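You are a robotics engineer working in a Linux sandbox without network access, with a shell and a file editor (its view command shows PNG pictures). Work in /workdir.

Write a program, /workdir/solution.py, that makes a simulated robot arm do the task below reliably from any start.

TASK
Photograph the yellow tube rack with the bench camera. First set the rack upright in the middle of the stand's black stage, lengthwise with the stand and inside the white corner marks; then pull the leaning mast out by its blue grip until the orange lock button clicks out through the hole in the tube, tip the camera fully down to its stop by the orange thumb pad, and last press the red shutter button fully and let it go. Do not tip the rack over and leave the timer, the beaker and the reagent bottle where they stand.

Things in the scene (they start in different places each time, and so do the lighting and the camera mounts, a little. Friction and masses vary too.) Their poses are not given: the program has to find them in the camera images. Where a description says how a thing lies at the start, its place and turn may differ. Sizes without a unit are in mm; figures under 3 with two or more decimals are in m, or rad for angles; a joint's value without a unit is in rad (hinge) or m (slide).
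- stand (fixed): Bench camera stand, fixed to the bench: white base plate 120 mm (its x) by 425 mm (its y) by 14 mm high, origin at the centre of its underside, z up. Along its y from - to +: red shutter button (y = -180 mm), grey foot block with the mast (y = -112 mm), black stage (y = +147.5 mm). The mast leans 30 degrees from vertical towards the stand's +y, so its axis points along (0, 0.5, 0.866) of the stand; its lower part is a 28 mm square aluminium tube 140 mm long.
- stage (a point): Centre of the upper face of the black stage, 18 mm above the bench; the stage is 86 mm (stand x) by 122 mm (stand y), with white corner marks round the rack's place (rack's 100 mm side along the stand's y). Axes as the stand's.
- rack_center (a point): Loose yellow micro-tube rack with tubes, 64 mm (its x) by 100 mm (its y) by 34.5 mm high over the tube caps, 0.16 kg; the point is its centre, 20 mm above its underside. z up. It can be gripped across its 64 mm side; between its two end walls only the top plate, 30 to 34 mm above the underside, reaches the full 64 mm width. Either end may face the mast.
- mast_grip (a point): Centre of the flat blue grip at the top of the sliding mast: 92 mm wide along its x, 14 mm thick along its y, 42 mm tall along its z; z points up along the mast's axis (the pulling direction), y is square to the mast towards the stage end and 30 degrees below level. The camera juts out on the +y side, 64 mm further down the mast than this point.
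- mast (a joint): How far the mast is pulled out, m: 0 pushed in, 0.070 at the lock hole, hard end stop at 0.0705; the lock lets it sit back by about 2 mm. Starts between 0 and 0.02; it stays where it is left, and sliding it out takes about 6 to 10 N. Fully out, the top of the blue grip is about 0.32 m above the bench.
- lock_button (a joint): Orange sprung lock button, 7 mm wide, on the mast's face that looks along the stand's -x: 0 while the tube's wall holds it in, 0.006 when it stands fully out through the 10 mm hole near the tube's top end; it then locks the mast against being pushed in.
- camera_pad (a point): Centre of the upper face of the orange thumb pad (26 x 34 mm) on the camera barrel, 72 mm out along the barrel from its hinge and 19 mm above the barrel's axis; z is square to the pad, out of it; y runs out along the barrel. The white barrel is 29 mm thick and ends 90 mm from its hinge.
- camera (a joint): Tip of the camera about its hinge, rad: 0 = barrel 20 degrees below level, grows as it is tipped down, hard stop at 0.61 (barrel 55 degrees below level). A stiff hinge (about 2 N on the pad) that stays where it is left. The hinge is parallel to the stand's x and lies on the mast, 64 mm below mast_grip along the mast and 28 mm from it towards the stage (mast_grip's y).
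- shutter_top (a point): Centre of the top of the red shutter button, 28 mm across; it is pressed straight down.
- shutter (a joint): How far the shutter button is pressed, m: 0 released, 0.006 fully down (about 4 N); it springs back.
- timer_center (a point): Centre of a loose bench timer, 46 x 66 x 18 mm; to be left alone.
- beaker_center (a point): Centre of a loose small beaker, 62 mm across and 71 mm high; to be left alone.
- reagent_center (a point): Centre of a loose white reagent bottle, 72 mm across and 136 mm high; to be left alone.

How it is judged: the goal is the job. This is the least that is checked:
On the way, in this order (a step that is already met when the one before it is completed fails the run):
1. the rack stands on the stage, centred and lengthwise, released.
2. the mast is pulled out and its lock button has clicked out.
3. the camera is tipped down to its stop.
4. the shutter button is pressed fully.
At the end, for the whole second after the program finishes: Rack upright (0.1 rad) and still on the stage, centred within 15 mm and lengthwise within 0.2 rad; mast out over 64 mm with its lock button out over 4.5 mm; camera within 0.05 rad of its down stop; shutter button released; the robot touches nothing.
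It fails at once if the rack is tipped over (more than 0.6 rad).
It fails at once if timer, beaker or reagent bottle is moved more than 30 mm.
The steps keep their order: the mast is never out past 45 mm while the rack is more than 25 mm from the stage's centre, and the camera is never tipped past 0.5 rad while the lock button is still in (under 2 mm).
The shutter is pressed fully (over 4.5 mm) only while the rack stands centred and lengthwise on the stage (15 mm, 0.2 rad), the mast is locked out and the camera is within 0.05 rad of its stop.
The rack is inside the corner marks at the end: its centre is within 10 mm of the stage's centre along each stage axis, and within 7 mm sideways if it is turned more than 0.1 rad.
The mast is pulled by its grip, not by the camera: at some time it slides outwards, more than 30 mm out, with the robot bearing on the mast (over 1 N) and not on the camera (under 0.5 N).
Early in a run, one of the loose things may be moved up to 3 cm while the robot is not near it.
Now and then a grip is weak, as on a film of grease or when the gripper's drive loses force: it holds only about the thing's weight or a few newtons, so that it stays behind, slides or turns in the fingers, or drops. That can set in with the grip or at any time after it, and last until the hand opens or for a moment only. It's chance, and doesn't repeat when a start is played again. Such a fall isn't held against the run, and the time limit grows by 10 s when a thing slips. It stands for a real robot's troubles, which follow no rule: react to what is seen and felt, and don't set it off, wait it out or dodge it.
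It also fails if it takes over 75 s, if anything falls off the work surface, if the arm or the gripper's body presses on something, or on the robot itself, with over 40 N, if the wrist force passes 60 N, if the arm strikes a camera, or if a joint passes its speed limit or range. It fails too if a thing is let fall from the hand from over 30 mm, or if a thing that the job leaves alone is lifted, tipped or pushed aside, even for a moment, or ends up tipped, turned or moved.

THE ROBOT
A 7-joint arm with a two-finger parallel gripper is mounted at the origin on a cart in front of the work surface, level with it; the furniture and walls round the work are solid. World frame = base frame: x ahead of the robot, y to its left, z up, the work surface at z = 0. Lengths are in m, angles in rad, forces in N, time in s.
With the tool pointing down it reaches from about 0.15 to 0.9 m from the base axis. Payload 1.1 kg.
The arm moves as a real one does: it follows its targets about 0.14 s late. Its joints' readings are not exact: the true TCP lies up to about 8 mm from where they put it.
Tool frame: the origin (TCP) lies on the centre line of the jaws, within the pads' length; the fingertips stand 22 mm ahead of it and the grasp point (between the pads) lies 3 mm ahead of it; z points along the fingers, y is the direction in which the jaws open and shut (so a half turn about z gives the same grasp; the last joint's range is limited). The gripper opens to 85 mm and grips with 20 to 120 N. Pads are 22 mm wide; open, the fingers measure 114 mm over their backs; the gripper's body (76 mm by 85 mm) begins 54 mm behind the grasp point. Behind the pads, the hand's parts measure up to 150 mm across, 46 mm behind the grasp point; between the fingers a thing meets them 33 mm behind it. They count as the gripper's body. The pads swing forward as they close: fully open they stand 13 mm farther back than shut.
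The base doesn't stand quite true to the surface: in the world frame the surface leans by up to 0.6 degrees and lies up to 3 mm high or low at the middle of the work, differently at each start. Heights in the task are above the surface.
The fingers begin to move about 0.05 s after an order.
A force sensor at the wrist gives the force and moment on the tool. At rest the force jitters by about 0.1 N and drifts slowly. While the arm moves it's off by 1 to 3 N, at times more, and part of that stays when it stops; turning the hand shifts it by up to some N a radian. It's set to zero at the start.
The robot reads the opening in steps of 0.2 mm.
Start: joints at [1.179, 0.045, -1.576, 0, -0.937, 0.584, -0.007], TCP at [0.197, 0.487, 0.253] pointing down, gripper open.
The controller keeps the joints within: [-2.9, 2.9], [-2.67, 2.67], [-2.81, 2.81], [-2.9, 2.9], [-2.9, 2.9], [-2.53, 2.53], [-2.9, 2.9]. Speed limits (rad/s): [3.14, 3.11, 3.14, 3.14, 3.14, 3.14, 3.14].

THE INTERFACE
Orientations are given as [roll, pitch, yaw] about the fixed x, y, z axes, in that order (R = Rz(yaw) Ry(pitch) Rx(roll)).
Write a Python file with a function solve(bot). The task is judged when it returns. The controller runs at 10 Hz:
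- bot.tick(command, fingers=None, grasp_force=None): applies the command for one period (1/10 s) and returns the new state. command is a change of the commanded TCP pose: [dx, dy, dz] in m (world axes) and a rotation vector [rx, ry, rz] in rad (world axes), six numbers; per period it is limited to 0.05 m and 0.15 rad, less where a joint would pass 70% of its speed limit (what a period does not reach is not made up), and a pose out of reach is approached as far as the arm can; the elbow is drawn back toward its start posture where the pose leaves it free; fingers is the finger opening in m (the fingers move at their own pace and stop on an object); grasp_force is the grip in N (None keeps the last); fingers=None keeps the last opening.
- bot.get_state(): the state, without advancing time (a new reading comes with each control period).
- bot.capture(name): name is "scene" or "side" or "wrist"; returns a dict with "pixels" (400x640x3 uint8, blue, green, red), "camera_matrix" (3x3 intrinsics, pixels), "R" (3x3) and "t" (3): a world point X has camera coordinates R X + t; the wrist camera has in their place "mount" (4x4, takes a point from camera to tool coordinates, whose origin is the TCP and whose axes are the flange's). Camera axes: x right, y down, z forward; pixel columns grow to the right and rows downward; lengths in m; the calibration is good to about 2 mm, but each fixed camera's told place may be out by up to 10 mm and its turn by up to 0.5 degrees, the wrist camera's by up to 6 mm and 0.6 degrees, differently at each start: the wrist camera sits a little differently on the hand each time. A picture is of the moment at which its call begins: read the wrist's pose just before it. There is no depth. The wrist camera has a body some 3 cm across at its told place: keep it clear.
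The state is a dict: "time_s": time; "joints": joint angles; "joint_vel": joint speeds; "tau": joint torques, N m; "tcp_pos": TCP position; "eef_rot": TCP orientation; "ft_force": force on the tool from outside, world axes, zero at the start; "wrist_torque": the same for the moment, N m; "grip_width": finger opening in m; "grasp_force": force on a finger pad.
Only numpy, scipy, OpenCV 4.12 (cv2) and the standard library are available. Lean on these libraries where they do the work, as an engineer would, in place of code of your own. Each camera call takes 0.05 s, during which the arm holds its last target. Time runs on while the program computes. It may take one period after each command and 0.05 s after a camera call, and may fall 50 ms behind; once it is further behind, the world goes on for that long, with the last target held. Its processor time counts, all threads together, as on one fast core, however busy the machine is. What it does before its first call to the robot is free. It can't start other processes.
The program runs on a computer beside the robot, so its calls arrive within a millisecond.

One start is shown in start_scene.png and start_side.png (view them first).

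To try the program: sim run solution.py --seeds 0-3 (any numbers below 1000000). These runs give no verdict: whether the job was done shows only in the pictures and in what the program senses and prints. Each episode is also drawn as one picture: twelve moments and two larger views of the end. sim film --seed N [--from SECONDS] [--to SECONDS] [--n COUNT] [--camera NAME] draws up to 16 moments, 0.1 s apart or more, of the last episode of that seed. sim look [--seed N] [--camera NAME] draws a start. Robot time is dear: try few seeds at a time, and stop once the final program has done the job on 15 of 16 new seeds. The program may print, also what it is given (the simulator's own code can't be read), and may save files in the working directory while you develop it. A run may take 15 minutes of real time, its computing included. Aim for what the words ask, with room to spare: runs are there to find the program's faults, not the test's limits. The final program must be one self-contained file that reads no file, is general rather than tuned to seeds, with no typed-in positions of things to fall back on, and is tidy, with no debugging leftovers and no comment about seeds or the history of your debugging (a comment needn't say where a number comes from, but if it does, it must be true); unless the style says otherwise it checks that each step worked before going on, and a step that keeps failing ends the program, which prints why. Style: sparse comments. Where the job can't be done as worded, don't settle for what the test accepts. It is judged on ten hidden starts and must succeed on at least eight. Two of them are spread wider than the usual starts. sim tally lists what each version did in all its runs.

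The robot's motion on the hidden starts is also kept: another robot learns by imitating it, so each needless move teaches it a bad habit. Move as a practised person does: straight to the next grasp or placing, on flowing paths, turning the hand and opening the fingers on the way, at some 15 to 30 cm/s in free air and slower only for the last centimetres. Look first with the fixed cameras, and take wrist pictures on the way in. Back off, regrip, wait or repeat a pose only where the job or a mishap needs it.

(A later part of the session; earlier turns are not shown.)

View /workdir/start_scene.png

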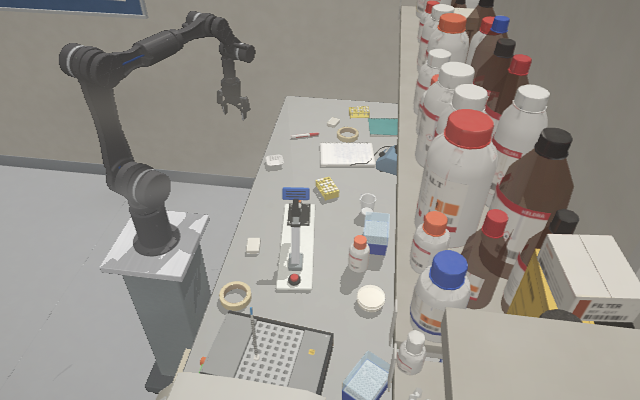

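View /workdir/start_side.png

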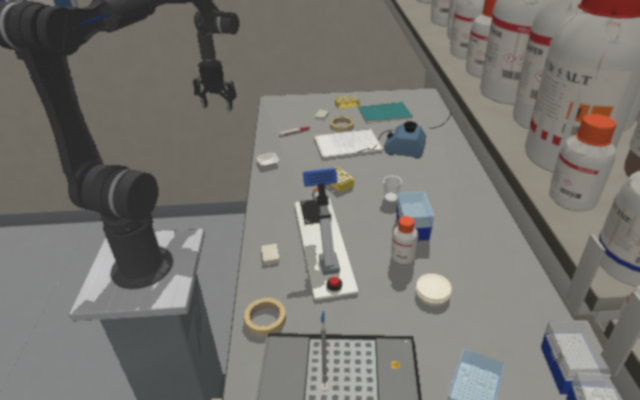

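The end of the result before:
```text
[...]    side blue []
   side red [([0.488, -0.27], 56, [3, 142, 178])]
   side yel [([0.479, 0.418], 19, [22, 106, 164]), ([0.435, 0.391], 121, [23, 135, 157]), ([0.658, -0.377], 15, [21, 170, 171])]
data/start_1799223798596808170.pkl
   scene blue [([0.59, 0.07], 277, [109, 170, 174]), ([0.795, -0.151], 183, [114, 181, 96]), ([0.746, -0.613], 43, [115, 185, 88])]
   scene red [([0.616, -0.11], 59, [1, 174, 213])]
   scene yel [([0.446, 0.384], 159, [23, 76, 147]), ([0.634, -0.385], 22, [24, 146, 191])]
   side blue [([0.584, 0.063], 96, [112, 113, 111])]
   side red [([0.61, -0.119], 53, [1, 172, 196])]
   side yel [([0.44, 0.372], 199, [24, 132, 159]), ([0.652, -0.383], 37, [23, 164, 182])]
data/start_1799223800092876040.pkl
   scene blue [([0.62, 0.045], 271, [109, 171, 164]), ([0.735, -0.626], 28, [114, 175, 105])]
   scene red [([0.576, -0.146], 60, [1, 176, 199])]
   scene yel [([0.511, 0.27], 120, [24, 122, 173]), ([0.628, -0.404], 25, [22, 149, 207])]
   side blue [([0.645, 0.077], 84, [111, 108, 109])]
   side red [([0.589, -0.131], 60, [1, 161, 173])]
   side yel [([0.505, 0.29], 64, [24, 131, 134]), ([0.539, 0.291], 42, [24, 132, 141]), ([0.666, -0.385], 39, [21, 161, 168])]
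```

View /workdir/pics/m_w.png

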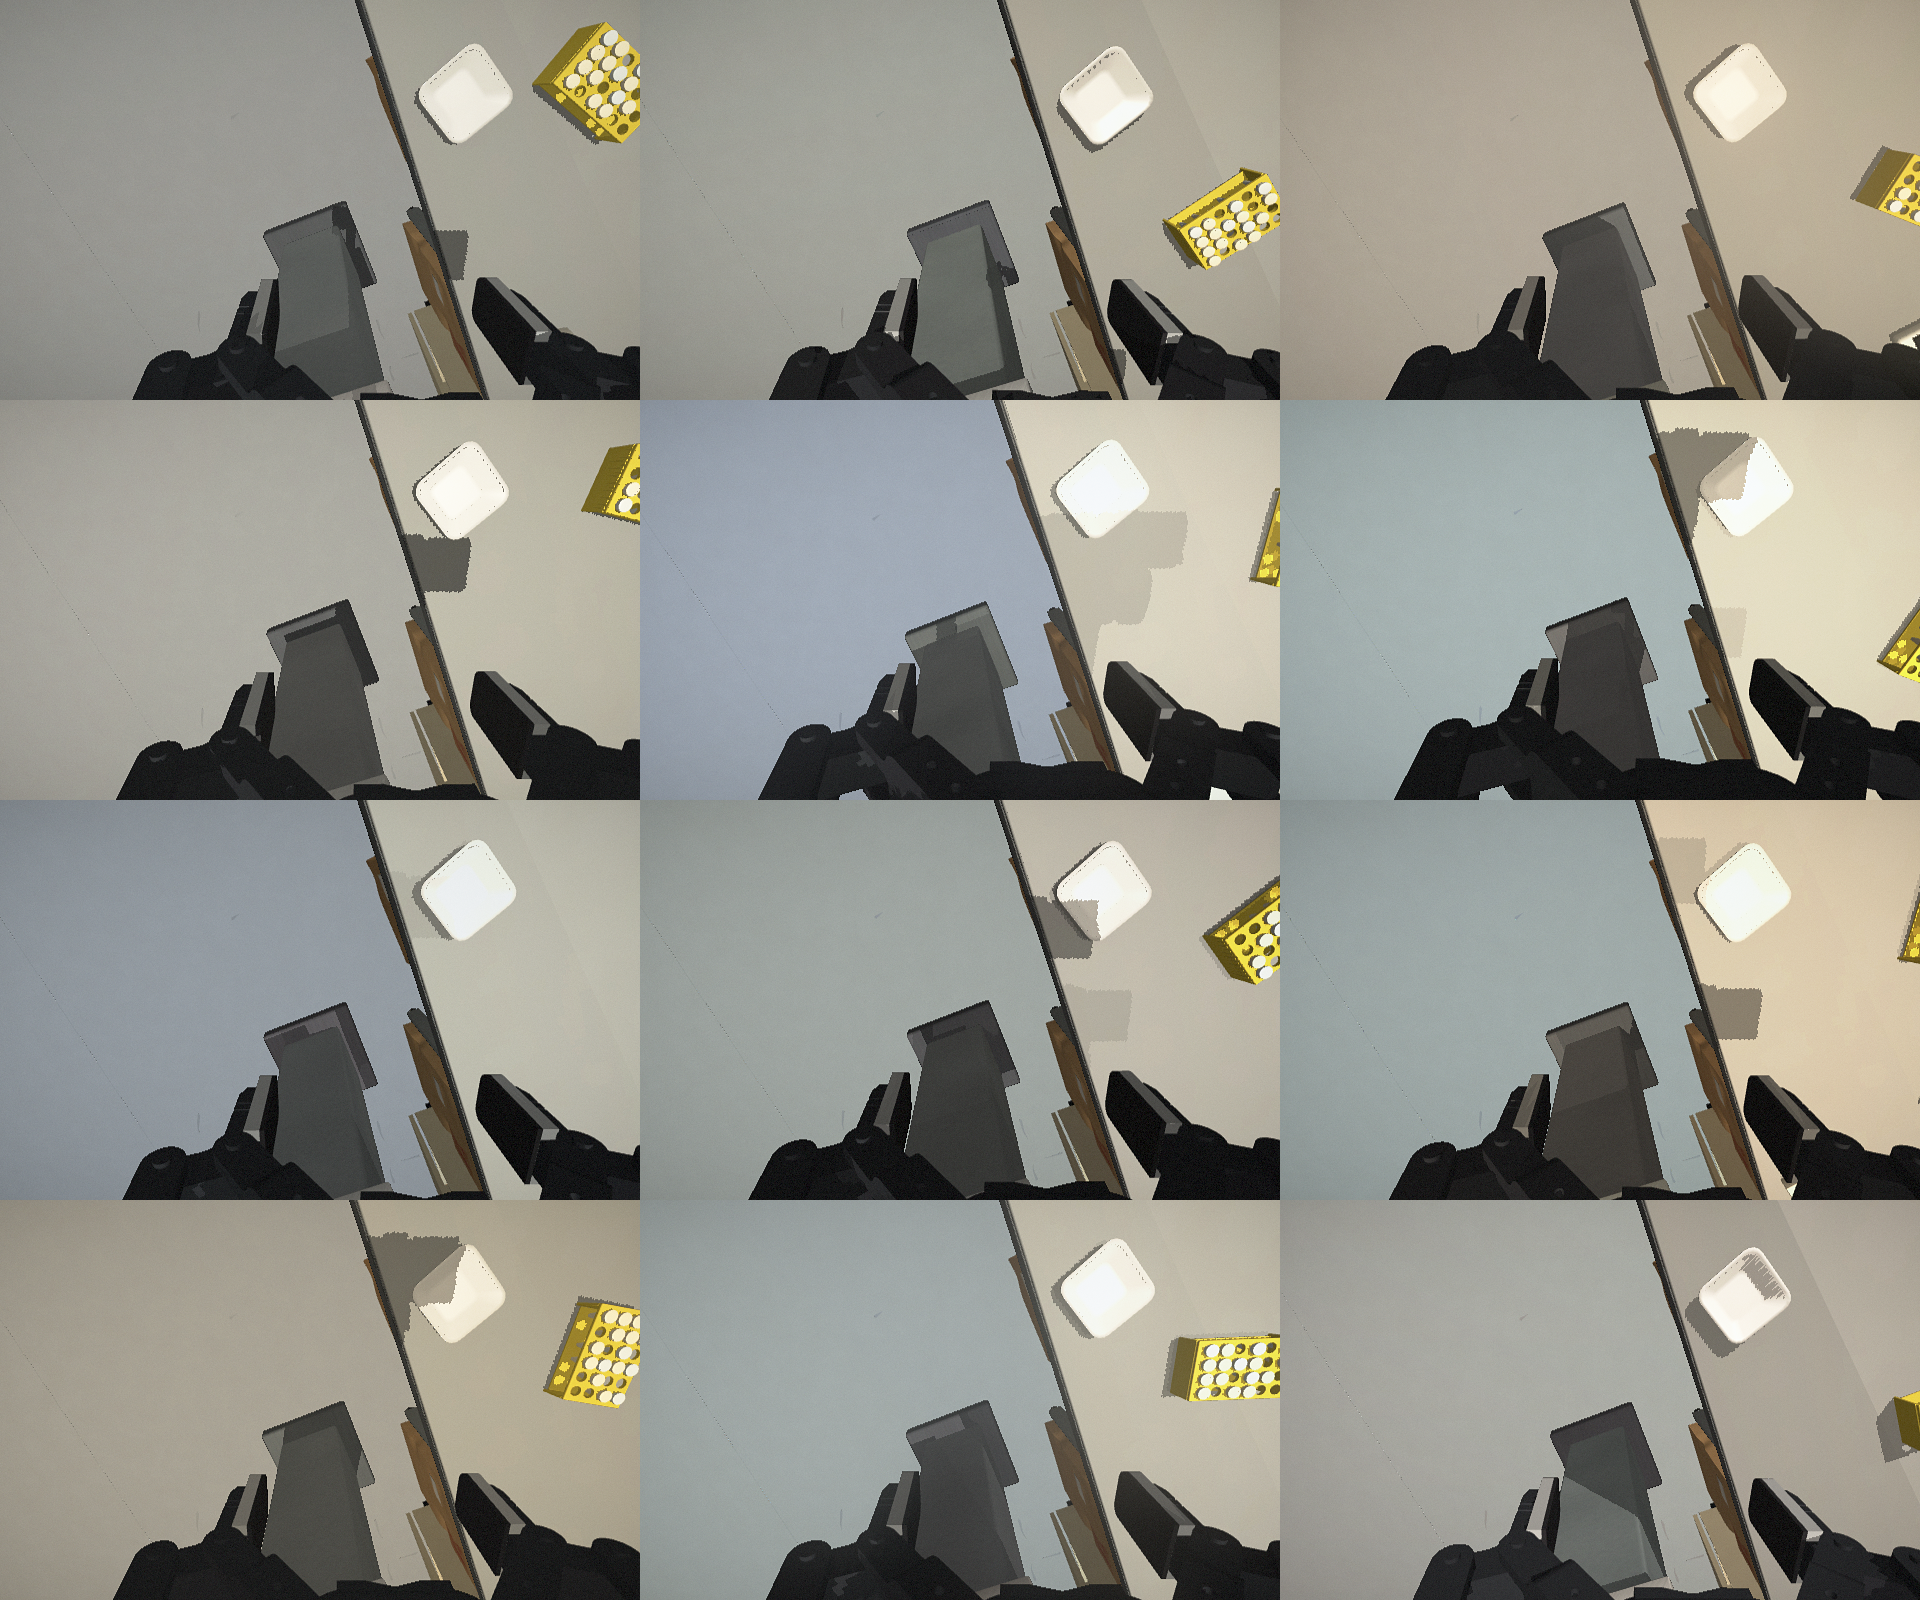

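```bash
cd /workdir; cat > probe2.py <<'E'
import pickle, numpy as np
from scipy.spatial.transform import Rotation as Rot
def solve(bot):
    s=bot.get_state(); log=[]; pics=[]
    P=[s['tcp_pos'].copy()]; R=[Rot.from_euler('xyz',s['eef_rot'])]
    def tick(p,r,f=None):
        s=bot.tick(np.r_[p-P[0],(r*R[0].inv()).as_rotvec()],f); P[0]=p;R[0]=r
        log.append((s,p.copy(),r.as_matrix())); return s
    def snap():
        s=bot.get_state(); pics.append((s,bot.capture('wrist')))
    def go(p,r,f=None,every=0):
        p=np.array(p);p0=P[0];r0=R[0];rv=(r*r0.inv()).as_rotvec()
        n=int(max(np.linalg.norm(p-p0)/.018,np.linalg.norm(rv)/.07,4))
        for i in range(1,n+1):
            u=i/n;u=u*u*(3-2*u)
            tick(p0+(p-p0)*u,Rot.from_rotvec(rv*u)*r0,f)
            if every and i%every==0:snap()
        for i in range(4):tick(p,r)
        snap()
    dn=lambda y:Rot.from_euler('xyz',[np.pi,0,y])
    psi=-.28;S=Rot.from_euler('z',psi);o=np.array([.556,.083,0])
    W=lambda *a:o+S.apply(a)
    snap()
    go([.465,.455,.2],dn(1.3),every=4)
    go([.465,.455,.1],dn(1.3))
    go(W(0,.23,.2),dn(np.pi/2+psi))
    go(W(0,.19,.1),dn(np.pi/2+psi))
    go(W(0,.22,.33),dn(np.pi/2+psi))
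    T=S*Rot.from_euler('x',-np.pi/6)*dn(0)
    go(W(0,.09,.36),T,.05,every=4)
    go(W(0,.06,.31),T,.05)
    go(W(0,.0,.38),dn(psi),0.)
    go(W(0,-.2,.36),dn(psi))
    go(W(0,-.19,.12),dn(psi))
    go(W(-.1,-.19,.04),dn(psi))
    f0=log[-1][0]['ft_force']
    for i in range(40):
        s=tick(P[0]-[0,0,.001],R[0])
        if s['ft_force'][2]-f0[2]>12:break
    for i in range(5):tick(P[0],R[0])
    go(P[0]+[0,0,.03],R[0])
    pickle.dump((log,pics),open('/workdir/data/p2.pkl','wb'))
E
sim run probe2.py --seeds 0-0; cat > v2.py <<'E'
import pickle,cv2,numpy as np
np.set_printoptions(precision=4,suppress=True,linewidth=200)
log,pics=pickle.load(open('data/p2.pkl','rb'))
for s,p,r in log[:30]+log[-50:]: print(round(s['time_s'],2),p,s['tcp_pos']-p,s['ft_force'].round(1),s['grip_width'])
for s,c in pics: print(s['time_s'],s['tcp_pos'],s['joints'])
T=[c['pixels'] for s,c in pics]
print(len(T))
T=T[2:]
while len(T)%3:T.append(T[0]*0)
cv2.imwrite('pics/m_w.png',np.vstack([np.hstack(T[i:i+3]) for i in range(0,len(T),3)]))
E
python3 v2.py
```

View /workdir/pics/m_w.png

```text
seed 0: ran (21.85 s)
  peaks (forces smoothed over 0.04 s; joint_speed as a share of its limit): {'wrist_N': 36.2, 'joint_speed': 0.3}
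seed 0 drawn, picture: /workdir/pics/film_13_0.png
1 run
0.15 [0.2003 0.4859 0.252 ] [-0.0034  0.0004  0.0007] [-0.4  0.3 -0. ] 0.085491
0.25 [0.21   0.4848 0.2501] [-0.0106  0.0012  0.0033] [-0.7  0.  -0.2] 0.085491
0.35 [0.2248 0.483  0.2472] [-0.0173  0.002   0.0061] [-0.7  1.1  0.8] 0.085491
0.45 [0.244  0.4808 0.2434] [-0.0226  0.0027  0.0069] [-0.4  0.2  0.6] 0.085491
0.6 [0.2664 0.4782 0.239 ] [-0.0228  0.0023  0.006 ] [-1.3 -0.1 -0.1] 0.085491
0.7 [0.2913 0.4753 0.2341] [-0.0297  0.0035  0.0076] [-1.6  0.1  0.1] 0.085491
0.8 [0.3176 0.4722 0.2289] [-0.0324  0.0043  0.0082] [-1.1  0.4 -0.3] 0.085491
0.9 [0.3443 0.4691 0.2237] [-0.0331  0.005   0.0084] [-0.9 -0.2 -0.2] 0.085491
1.05 [0.3706 0.466  0.2185] [-0.0265  0.0038  0.0065] [-1.   0.1 -0.1] 0.085491
1.15 [0.3955 0.4631 0.2136] [-0.0302  0.0044  0.0078] [-0.4  0.2  0. ] 0.085491
1.25 [0.418  0.4605 0.2092] [-0.0285  0.0044  0.0076] [-0.7  0.1  0.1] 0.085491
1.35 [0.4371 0.4583 0.2055] [-0.0247  0.0037  0.0065] [-0.6  0.5 -1. ] 0.085491
1.5 [0.452  0.4565 0.2026] [-0.0152  0.002   0.004 ] [-0.6  0.6 -0.3] 0.085491
1.6 [0.4616 0.4554 0.2007] [-0.0132  0.0019  0.0038] [-0.5  0.9 -0.1] 0.085491
1.7 [0.465 0.455 0.2  ] [-0.0064  0.0013  0.0024] [-0.3  0.  -0.3] 0.085491
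1.8 [0.465 0.455 0.2  ] [-0.0014  0.0004  0.0009] [-0.3  0.2 -0.4] 0.085491
1.9 [0.465 0.455 0.2  ] [-0.0002  0.0003  0.0007] [-0.4  0.3 -0.2] 0.085491
2.0 [0.465 0.455 0.2  ] [-0.0001  0.0004  0.0009] [-0.6  0.1  0. ] 0.085491
2.1 [0.465 0.455 0.2  ] [-0.0001  0.0003  0.0009] [-0.6  0.2 -0.2] 0.085491
2.25 [0.465  0.455  0.1896] [0.0002 0.0006 0.0111] [-0.9  0.3  0.1] 0.085491
2.35 [0.465  0.455  0.1648] [0.0021 0.0023 0.0302] [-0.4  0.2  1.5] 0.085491
2.45 [0.465  0.455  0.1352] [0.0024 0.0023 0.0387] [-0.8  0.9  0.7] 0.085491
2.55 [0.465  0.455  0.1104] [0.0008 0.0007 0.0339] [-0.8  0.  -0.5] 0.085491
2.65 [0.465 0.455 0.1  ] [-0.0004 -0.0004  0.018 ] [-0.4  0.1 -1.3] 0.085491
2.75 [0.465 0.455 0.1  ] [-0.001  -0.0011  0.0032] [-0.8  0.4 -1.7] 0.085491
2.85 [0.465 0.455 0.1  ] [-0.0003 -0.0004  0.0004] [-0.9 -0.3 -0.1] 0.085491
2.95 [0.465 0.455 0.1  ] [0.0003 0.0002 0.0005] [-0.6  0.2 -0.2] 0.085491
3.05 [0.465 0.455 0.1  ] [0.0003 0.0004 0.0004] [-0.5  0.2 -0.1] 0.085491
3.2 [0.4676 0.4525 0.1017] [-0.0021  0.0028 -0.0012] [-0.9  0.2 -0.1] 0.085491
3.3 [0.4748 0.4454 0.1064] [-0.0072  0.0077 -0.0059] [-1.1  0.5 -0.3] 0.085491
15.5 [ 0.5035 -0.0996  0.12  ] [0.0001 0.0002 0.0014] [ 4.6 -6.3 -0.2] 0.0
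15.6 [ 0.5035 -0.0996  0.12  ] [0.0005 0.0002 0.0014] [ 4.5 -6.5  0.1] 0.0
15.7 [ 0.5035 -0.0996  0.12  ] [0.0006 0.0002 0.0014] [ 4.5 -6.1 -0. ] 0.0
15.85 [ 0.4982 -0.0981  0.1156] [ 0.0055 -0.0013  0.005 ] [ 4.9 -6.1  0.7] 0.0
15.95 [ 0.4844 -0.0941  0.1041] [ 0.0144 -0.0038  0.0104] [ 5.5 -5.9  0.3] 0.0
16.05 [ 0.4657 -0.0887  0.0885] [ 0.0213 -0.0058  0.0157] [ 5.1 -6.7  0.4] 0.0
16.15 [ 0.4452 -0.0828  0.0715] [ 0.0246 -0.0068  0.0188] [ 5.4 -6.1 -0.5] 0.0
16.25 [ 0.4264 -0.0774  0.0559] [ 0.0235 -0.0065  0.0183] [ 4.9 -6.8 -0.1] 0.0
16.35 [ 0.4127 -0.0735  0.0444] [ 0.0179 -0.0049  0.0143] [ 4.2 -6.5 -0.4] 0.0
16.45 [ 0.4074 -0.072   0.04  ] [ 0.0078 -0.0021  0.0066] [ 3.3 -6.3 -0.7] 0.0
16.55 [ 0.4074 -0.072   0.04  ] [-0.0001  0.0001  0.0003] [ 3.7 -5.4 -0.7] 0.0
16.65 [ 0.4074 -0.072   0.04  ] [-0.0004  0.0004 -0.0003] [ 4.4 -5.8 -0.1] 0.0
16.75 [ 0.4074 -0.072   0.04  ] [0.0005 0.0002 0.0003] [ 4.3 -5.7 -0.1] 0.0
16.85 [ 0.4074 -0.072   0.04  ] [0.0007 0.0002 0.0007] [ 4.5 -5.8 -0.1] 0.0
17.0 [ 0.4074 -0.072   0.039 ] [0.0006 0.0002 0.0016] [ 4.6 -6.2 -0. ] 0.0
17.1 [ 0.4074 -0.072   0.038 ] [0.0005 0.0002 0.0023] [ 4.7 -5.8  0.1] 0.0
17.2 [ 0.4074 -0.072   0.037 ] [0.0008 0.0002 0.0029] [ 4.7 -6.2 -0. ] 0.0
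17.3 [ 0.4074 -0.072   0.036 ] [0.0011 0.0001 0.0036] [ 4.4 -6.2  0. ] 0.0
17.4 [ 0.4074 -0.072   0.035 ] [0.0011 0.0001 0.0035] [ 4.3 -6.3  0. ] 0.0
17.5 [ 0.4074 -0.072   0.034 ] [0.0007 0.0001 0.0029] [ 4.3 -6.4 -0.2] 0.0
17.6 [ 0.4074 -0.072   0.033 ] [0.0004 0.0002 0.0024] [ 4.3 -6.2 -0.7] 0.0
17.7 [ 0.4074 -0.072   0.032 ] [0.0002 0.0002 0.0021] [ 4.2 -6.  -0.3] 0.0
17.8 [ 0.4074 -0.072   0.031 ] [0.0002 0.0003 0.002 ] [ 4.4 -5.6  0. ] 0.0
17.9 [ 0.4074 -0.072   0.03  ] [0.0002 0.0003 0.0019] [ 4.5 -5.6 -0.2] 0.0
18.0 [ 0.4074 -0.072   0.029 ] [0.0002 0.0003 0.0019] [ 4.6 -5.7  0.2] 0.0
18.1 [ 0.4074 -0.072   0.028 ] [0.0002 0.0003 0.0019] [ 4.7 -6.1  0.1] 0.0
18.2 [ 0.4074 -0.072   0.027 ] [0.0001 0.0003 0.0019] [ 4.5 -6.1 -0.3] 0.0
18.3 [ 0.4074 -0.072   0.026 ] [0.0001 0.0003 0.0019] [ 5.1 -6.2  0. ] 0.0
18.4 [ 0.4074 -0.072   0.025 ] [0.0001 0.0003 0.0019] [ 4.8 -6.2 -0.1] 0.0
18.5 [ 0.4074 -0.072   0.024 ] [0.0001 0.0003 0.0019] [ 4.5 -6.4  0.2] 0.0
18.6 [ 0.4074 -0.072   0.023 ] [0.0001 0.0003 0.0019] [ 4.3 -6.   0.3] 0.0
18.7 [ 0.4074 -0.072   0.022 ] [0.0001 0.0003 0.0019] [ 4.7 -6.1 -0.1] 0.0
18.8 [ 0.4074 -0.072   0.021 ] [0.0001 0.0003 0.0019] [ 4.4 -5.8 -0.3] 0.0
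18.9 [ 0.4074 -0.072   0.02  ] [0.0001 0.0004 0.0019] [ 4.7 -6.1 -0.2] 0.0
19.0 [ 0.4074 -0.072   0.019 ] [0.0002 0.0004 0.0019] [ 4.5 -6.6 -0.1] 0.0
19.1 [ 0.4074 -0.072   0.018 ] [0.0002 0.0003 0.002 ] [ 2.8 -5.6 11.4] 0.0
19.2 [ 0.4074 -0.072   0.017 ] [0.0002 0.0004 0.003 ] [ 0.7 -5.2 24.6] 0.0
19.3 [ 0.4074 -0.072   0.017 ] [0.0002 0.0004 0.0029] [-1.4 -4.6 34.8] 0.0
19.4 [ 0.4074 -0.072   0.017 ] [0.0002 0.0004 0.0029] [-1.9 -4.7 35.1] 0.0
19.5 [ 0.4074 -0.072   0.017 ] [0.0002 0.0003 0.0029] [-2.1 -4.5 35.2] 0.0
19.6 [ 0.4074 -0.072   0.017 ] [0.0002 0.0004 0.0029] [-2.  -4.4 35.4] 0.0
19.7 [ 0.4074 -0.072   0.017 ] [0.0002 0.0004 0.0029] [-2.1 -4.4 35.1] 0.0
19.8 [ 0.4074 -0.072   0.0217] [ 0.0002  0.0004 -0.0017] [-2.1 -4.1 35.5] 0.0
19.9 [ 0.4074 -0.072   0.032 ] [ 0.0004  0.0003 -0.0115] [ 3.9 -6.1 -0.6] 0.0
20.0 [ 0.4074 -0.072   0.0423] [-0.0025  0.0009 -0.0168] [ 4.3 -5.7 -1. ] 0.0
20.1 [ 0.4074 -0.072   0.047 ] [-0.0023  0.0008 -0.0111] [ 4.6 -6.7  0. ] 0.0
20.2 [ 0.4074 -0.072   0.047 ] [ 0.0002  0.0004 -0.0028] [ 4.8 -6.3  0.7] 0.0
20.3 [ 0.4074 -0.072   0.047 ] [ 0.0006  0.0003 -0.0001] [ 4.6 -6.1  0.2] 0.0
20.4 [ 0.4074 -0.072   0.047 ] [-0.      0.0004 -0.    ] [ 4.4 -6.3 -0.1] 0.0
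20.5 [ 0.4074 -0.072   0.047 ] [-0.0003  0.0004 -0.    ] [ 4.8 -6.2 -0.3] 0.0
0.0 [0.1969 0.4863 0.2526] [ 1.1785  0.0452 -1.5765  0.0001 -0.9369  0.5843 -0.0075]
0.45 [0.2214 0.4835 0.2503] [ 1.134   0.0605 -1.5662  0.     -0.9289  0.5844 -0.0647]
0.9 [0.3113 0.4741 0.232 ] [ 0.9828  0.1502 -1.5103  0.0001 -0.8921  0.5844 -0.2519]
1.35 [0.4125 0.462  0.212 ] [ 0.8356  0.2811 -1.404   0.0001 -0.8442  0.6074 -0.4406]
2.1 [0.4649 0.4553 0.2009] [ 0.7689  0.3622 -1.3289  0.     -0.8162  0.633  -0.5319]
3.05 [0.4653 0.4554 0.1004] [ 0.7683  0.4454 -1.4315  0.0006 -0.7481  0.5157 -0.532 ]
4.8 [0.6192 0.3046 0.2005] [ 0.451   0.4546 -1.2126  0.0009 -0.792   0.6821 -0.8406]
5.75 [0.6093 0.2663 0.1015] [ 0.4056  0.4741 -1.3909  0.0009 -0.743   0.5321 -0.8857]
7.4 [0.6164 0.2943 0.3321] [ 0.4392  0.3951 -1.0294  0.001  -0.8545  0.8605 -0.8514]
7.85 [0.6157 0.2904 0.3302] [ 0.4471  0.3933 -1.0359 -0.0219 -0.8543  0.8613 -0.7811]
8.3 [0.611  0.2704 0.3355] [ 0.4779  0.3685 -1.0618 -0.1181 -0.8654  0.8607 -0.5097]
8.75 [0.6015 0.24   0.3434] [ 0.5148  0.363  -1.0678 -0.2431 -0.8967  0.8957 -0.1269]
9.2 [0.5915 0.2077 0.3511] [ 0.5321  0.3931 -1.0375 -0.3423 -0.9365  0.9706  0.2507]
9.65 [0.5837 0.1846 0.3571] [ 0.5292  0.4346 -0.9934 -0.3938 -0.9682  1.0472  0.5345]
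10.4 [0.5803 0.1697 0.3607] [ 0.5154  0.4552 -0.9703 -0.4108 -0.9801  1.0911  0.6612]
11.25 [0.5732 0.1408 0.3112] [ 0.4822  0.4134 -1.1225 -0.4028 -0.9695  0.9852  0.6763]
12.4 [0.5565 0.0835 0.3814] [ 0.1428  0.1031 -1.2615 -0.0012 -0.9656  0.8078  0.4223]
13.95 [ 0.501  -0.1087  0.3605] [-0.221  -0.0122 -1.4147 -0.0003 -1.0023  0.7357  0.0582]
15.7 [ 0.5041 -0.0994  0.1214] [-0.2022  0.1213 -1.7766 -0.0002 -0.8328  0.4081  0.0778]
16.85 [ 0.4081 -0.0718  0.0407] [-0.1834  0.0102 -2.0807 -0.0002 -0.8088  0.2406  0.0967]
20.5 [ 0.4071 -0.0715  0.047 ] [-0.1832 -0.004  -2.0793 -0.0003 -0.812   0.2538  0.0966]
21
```

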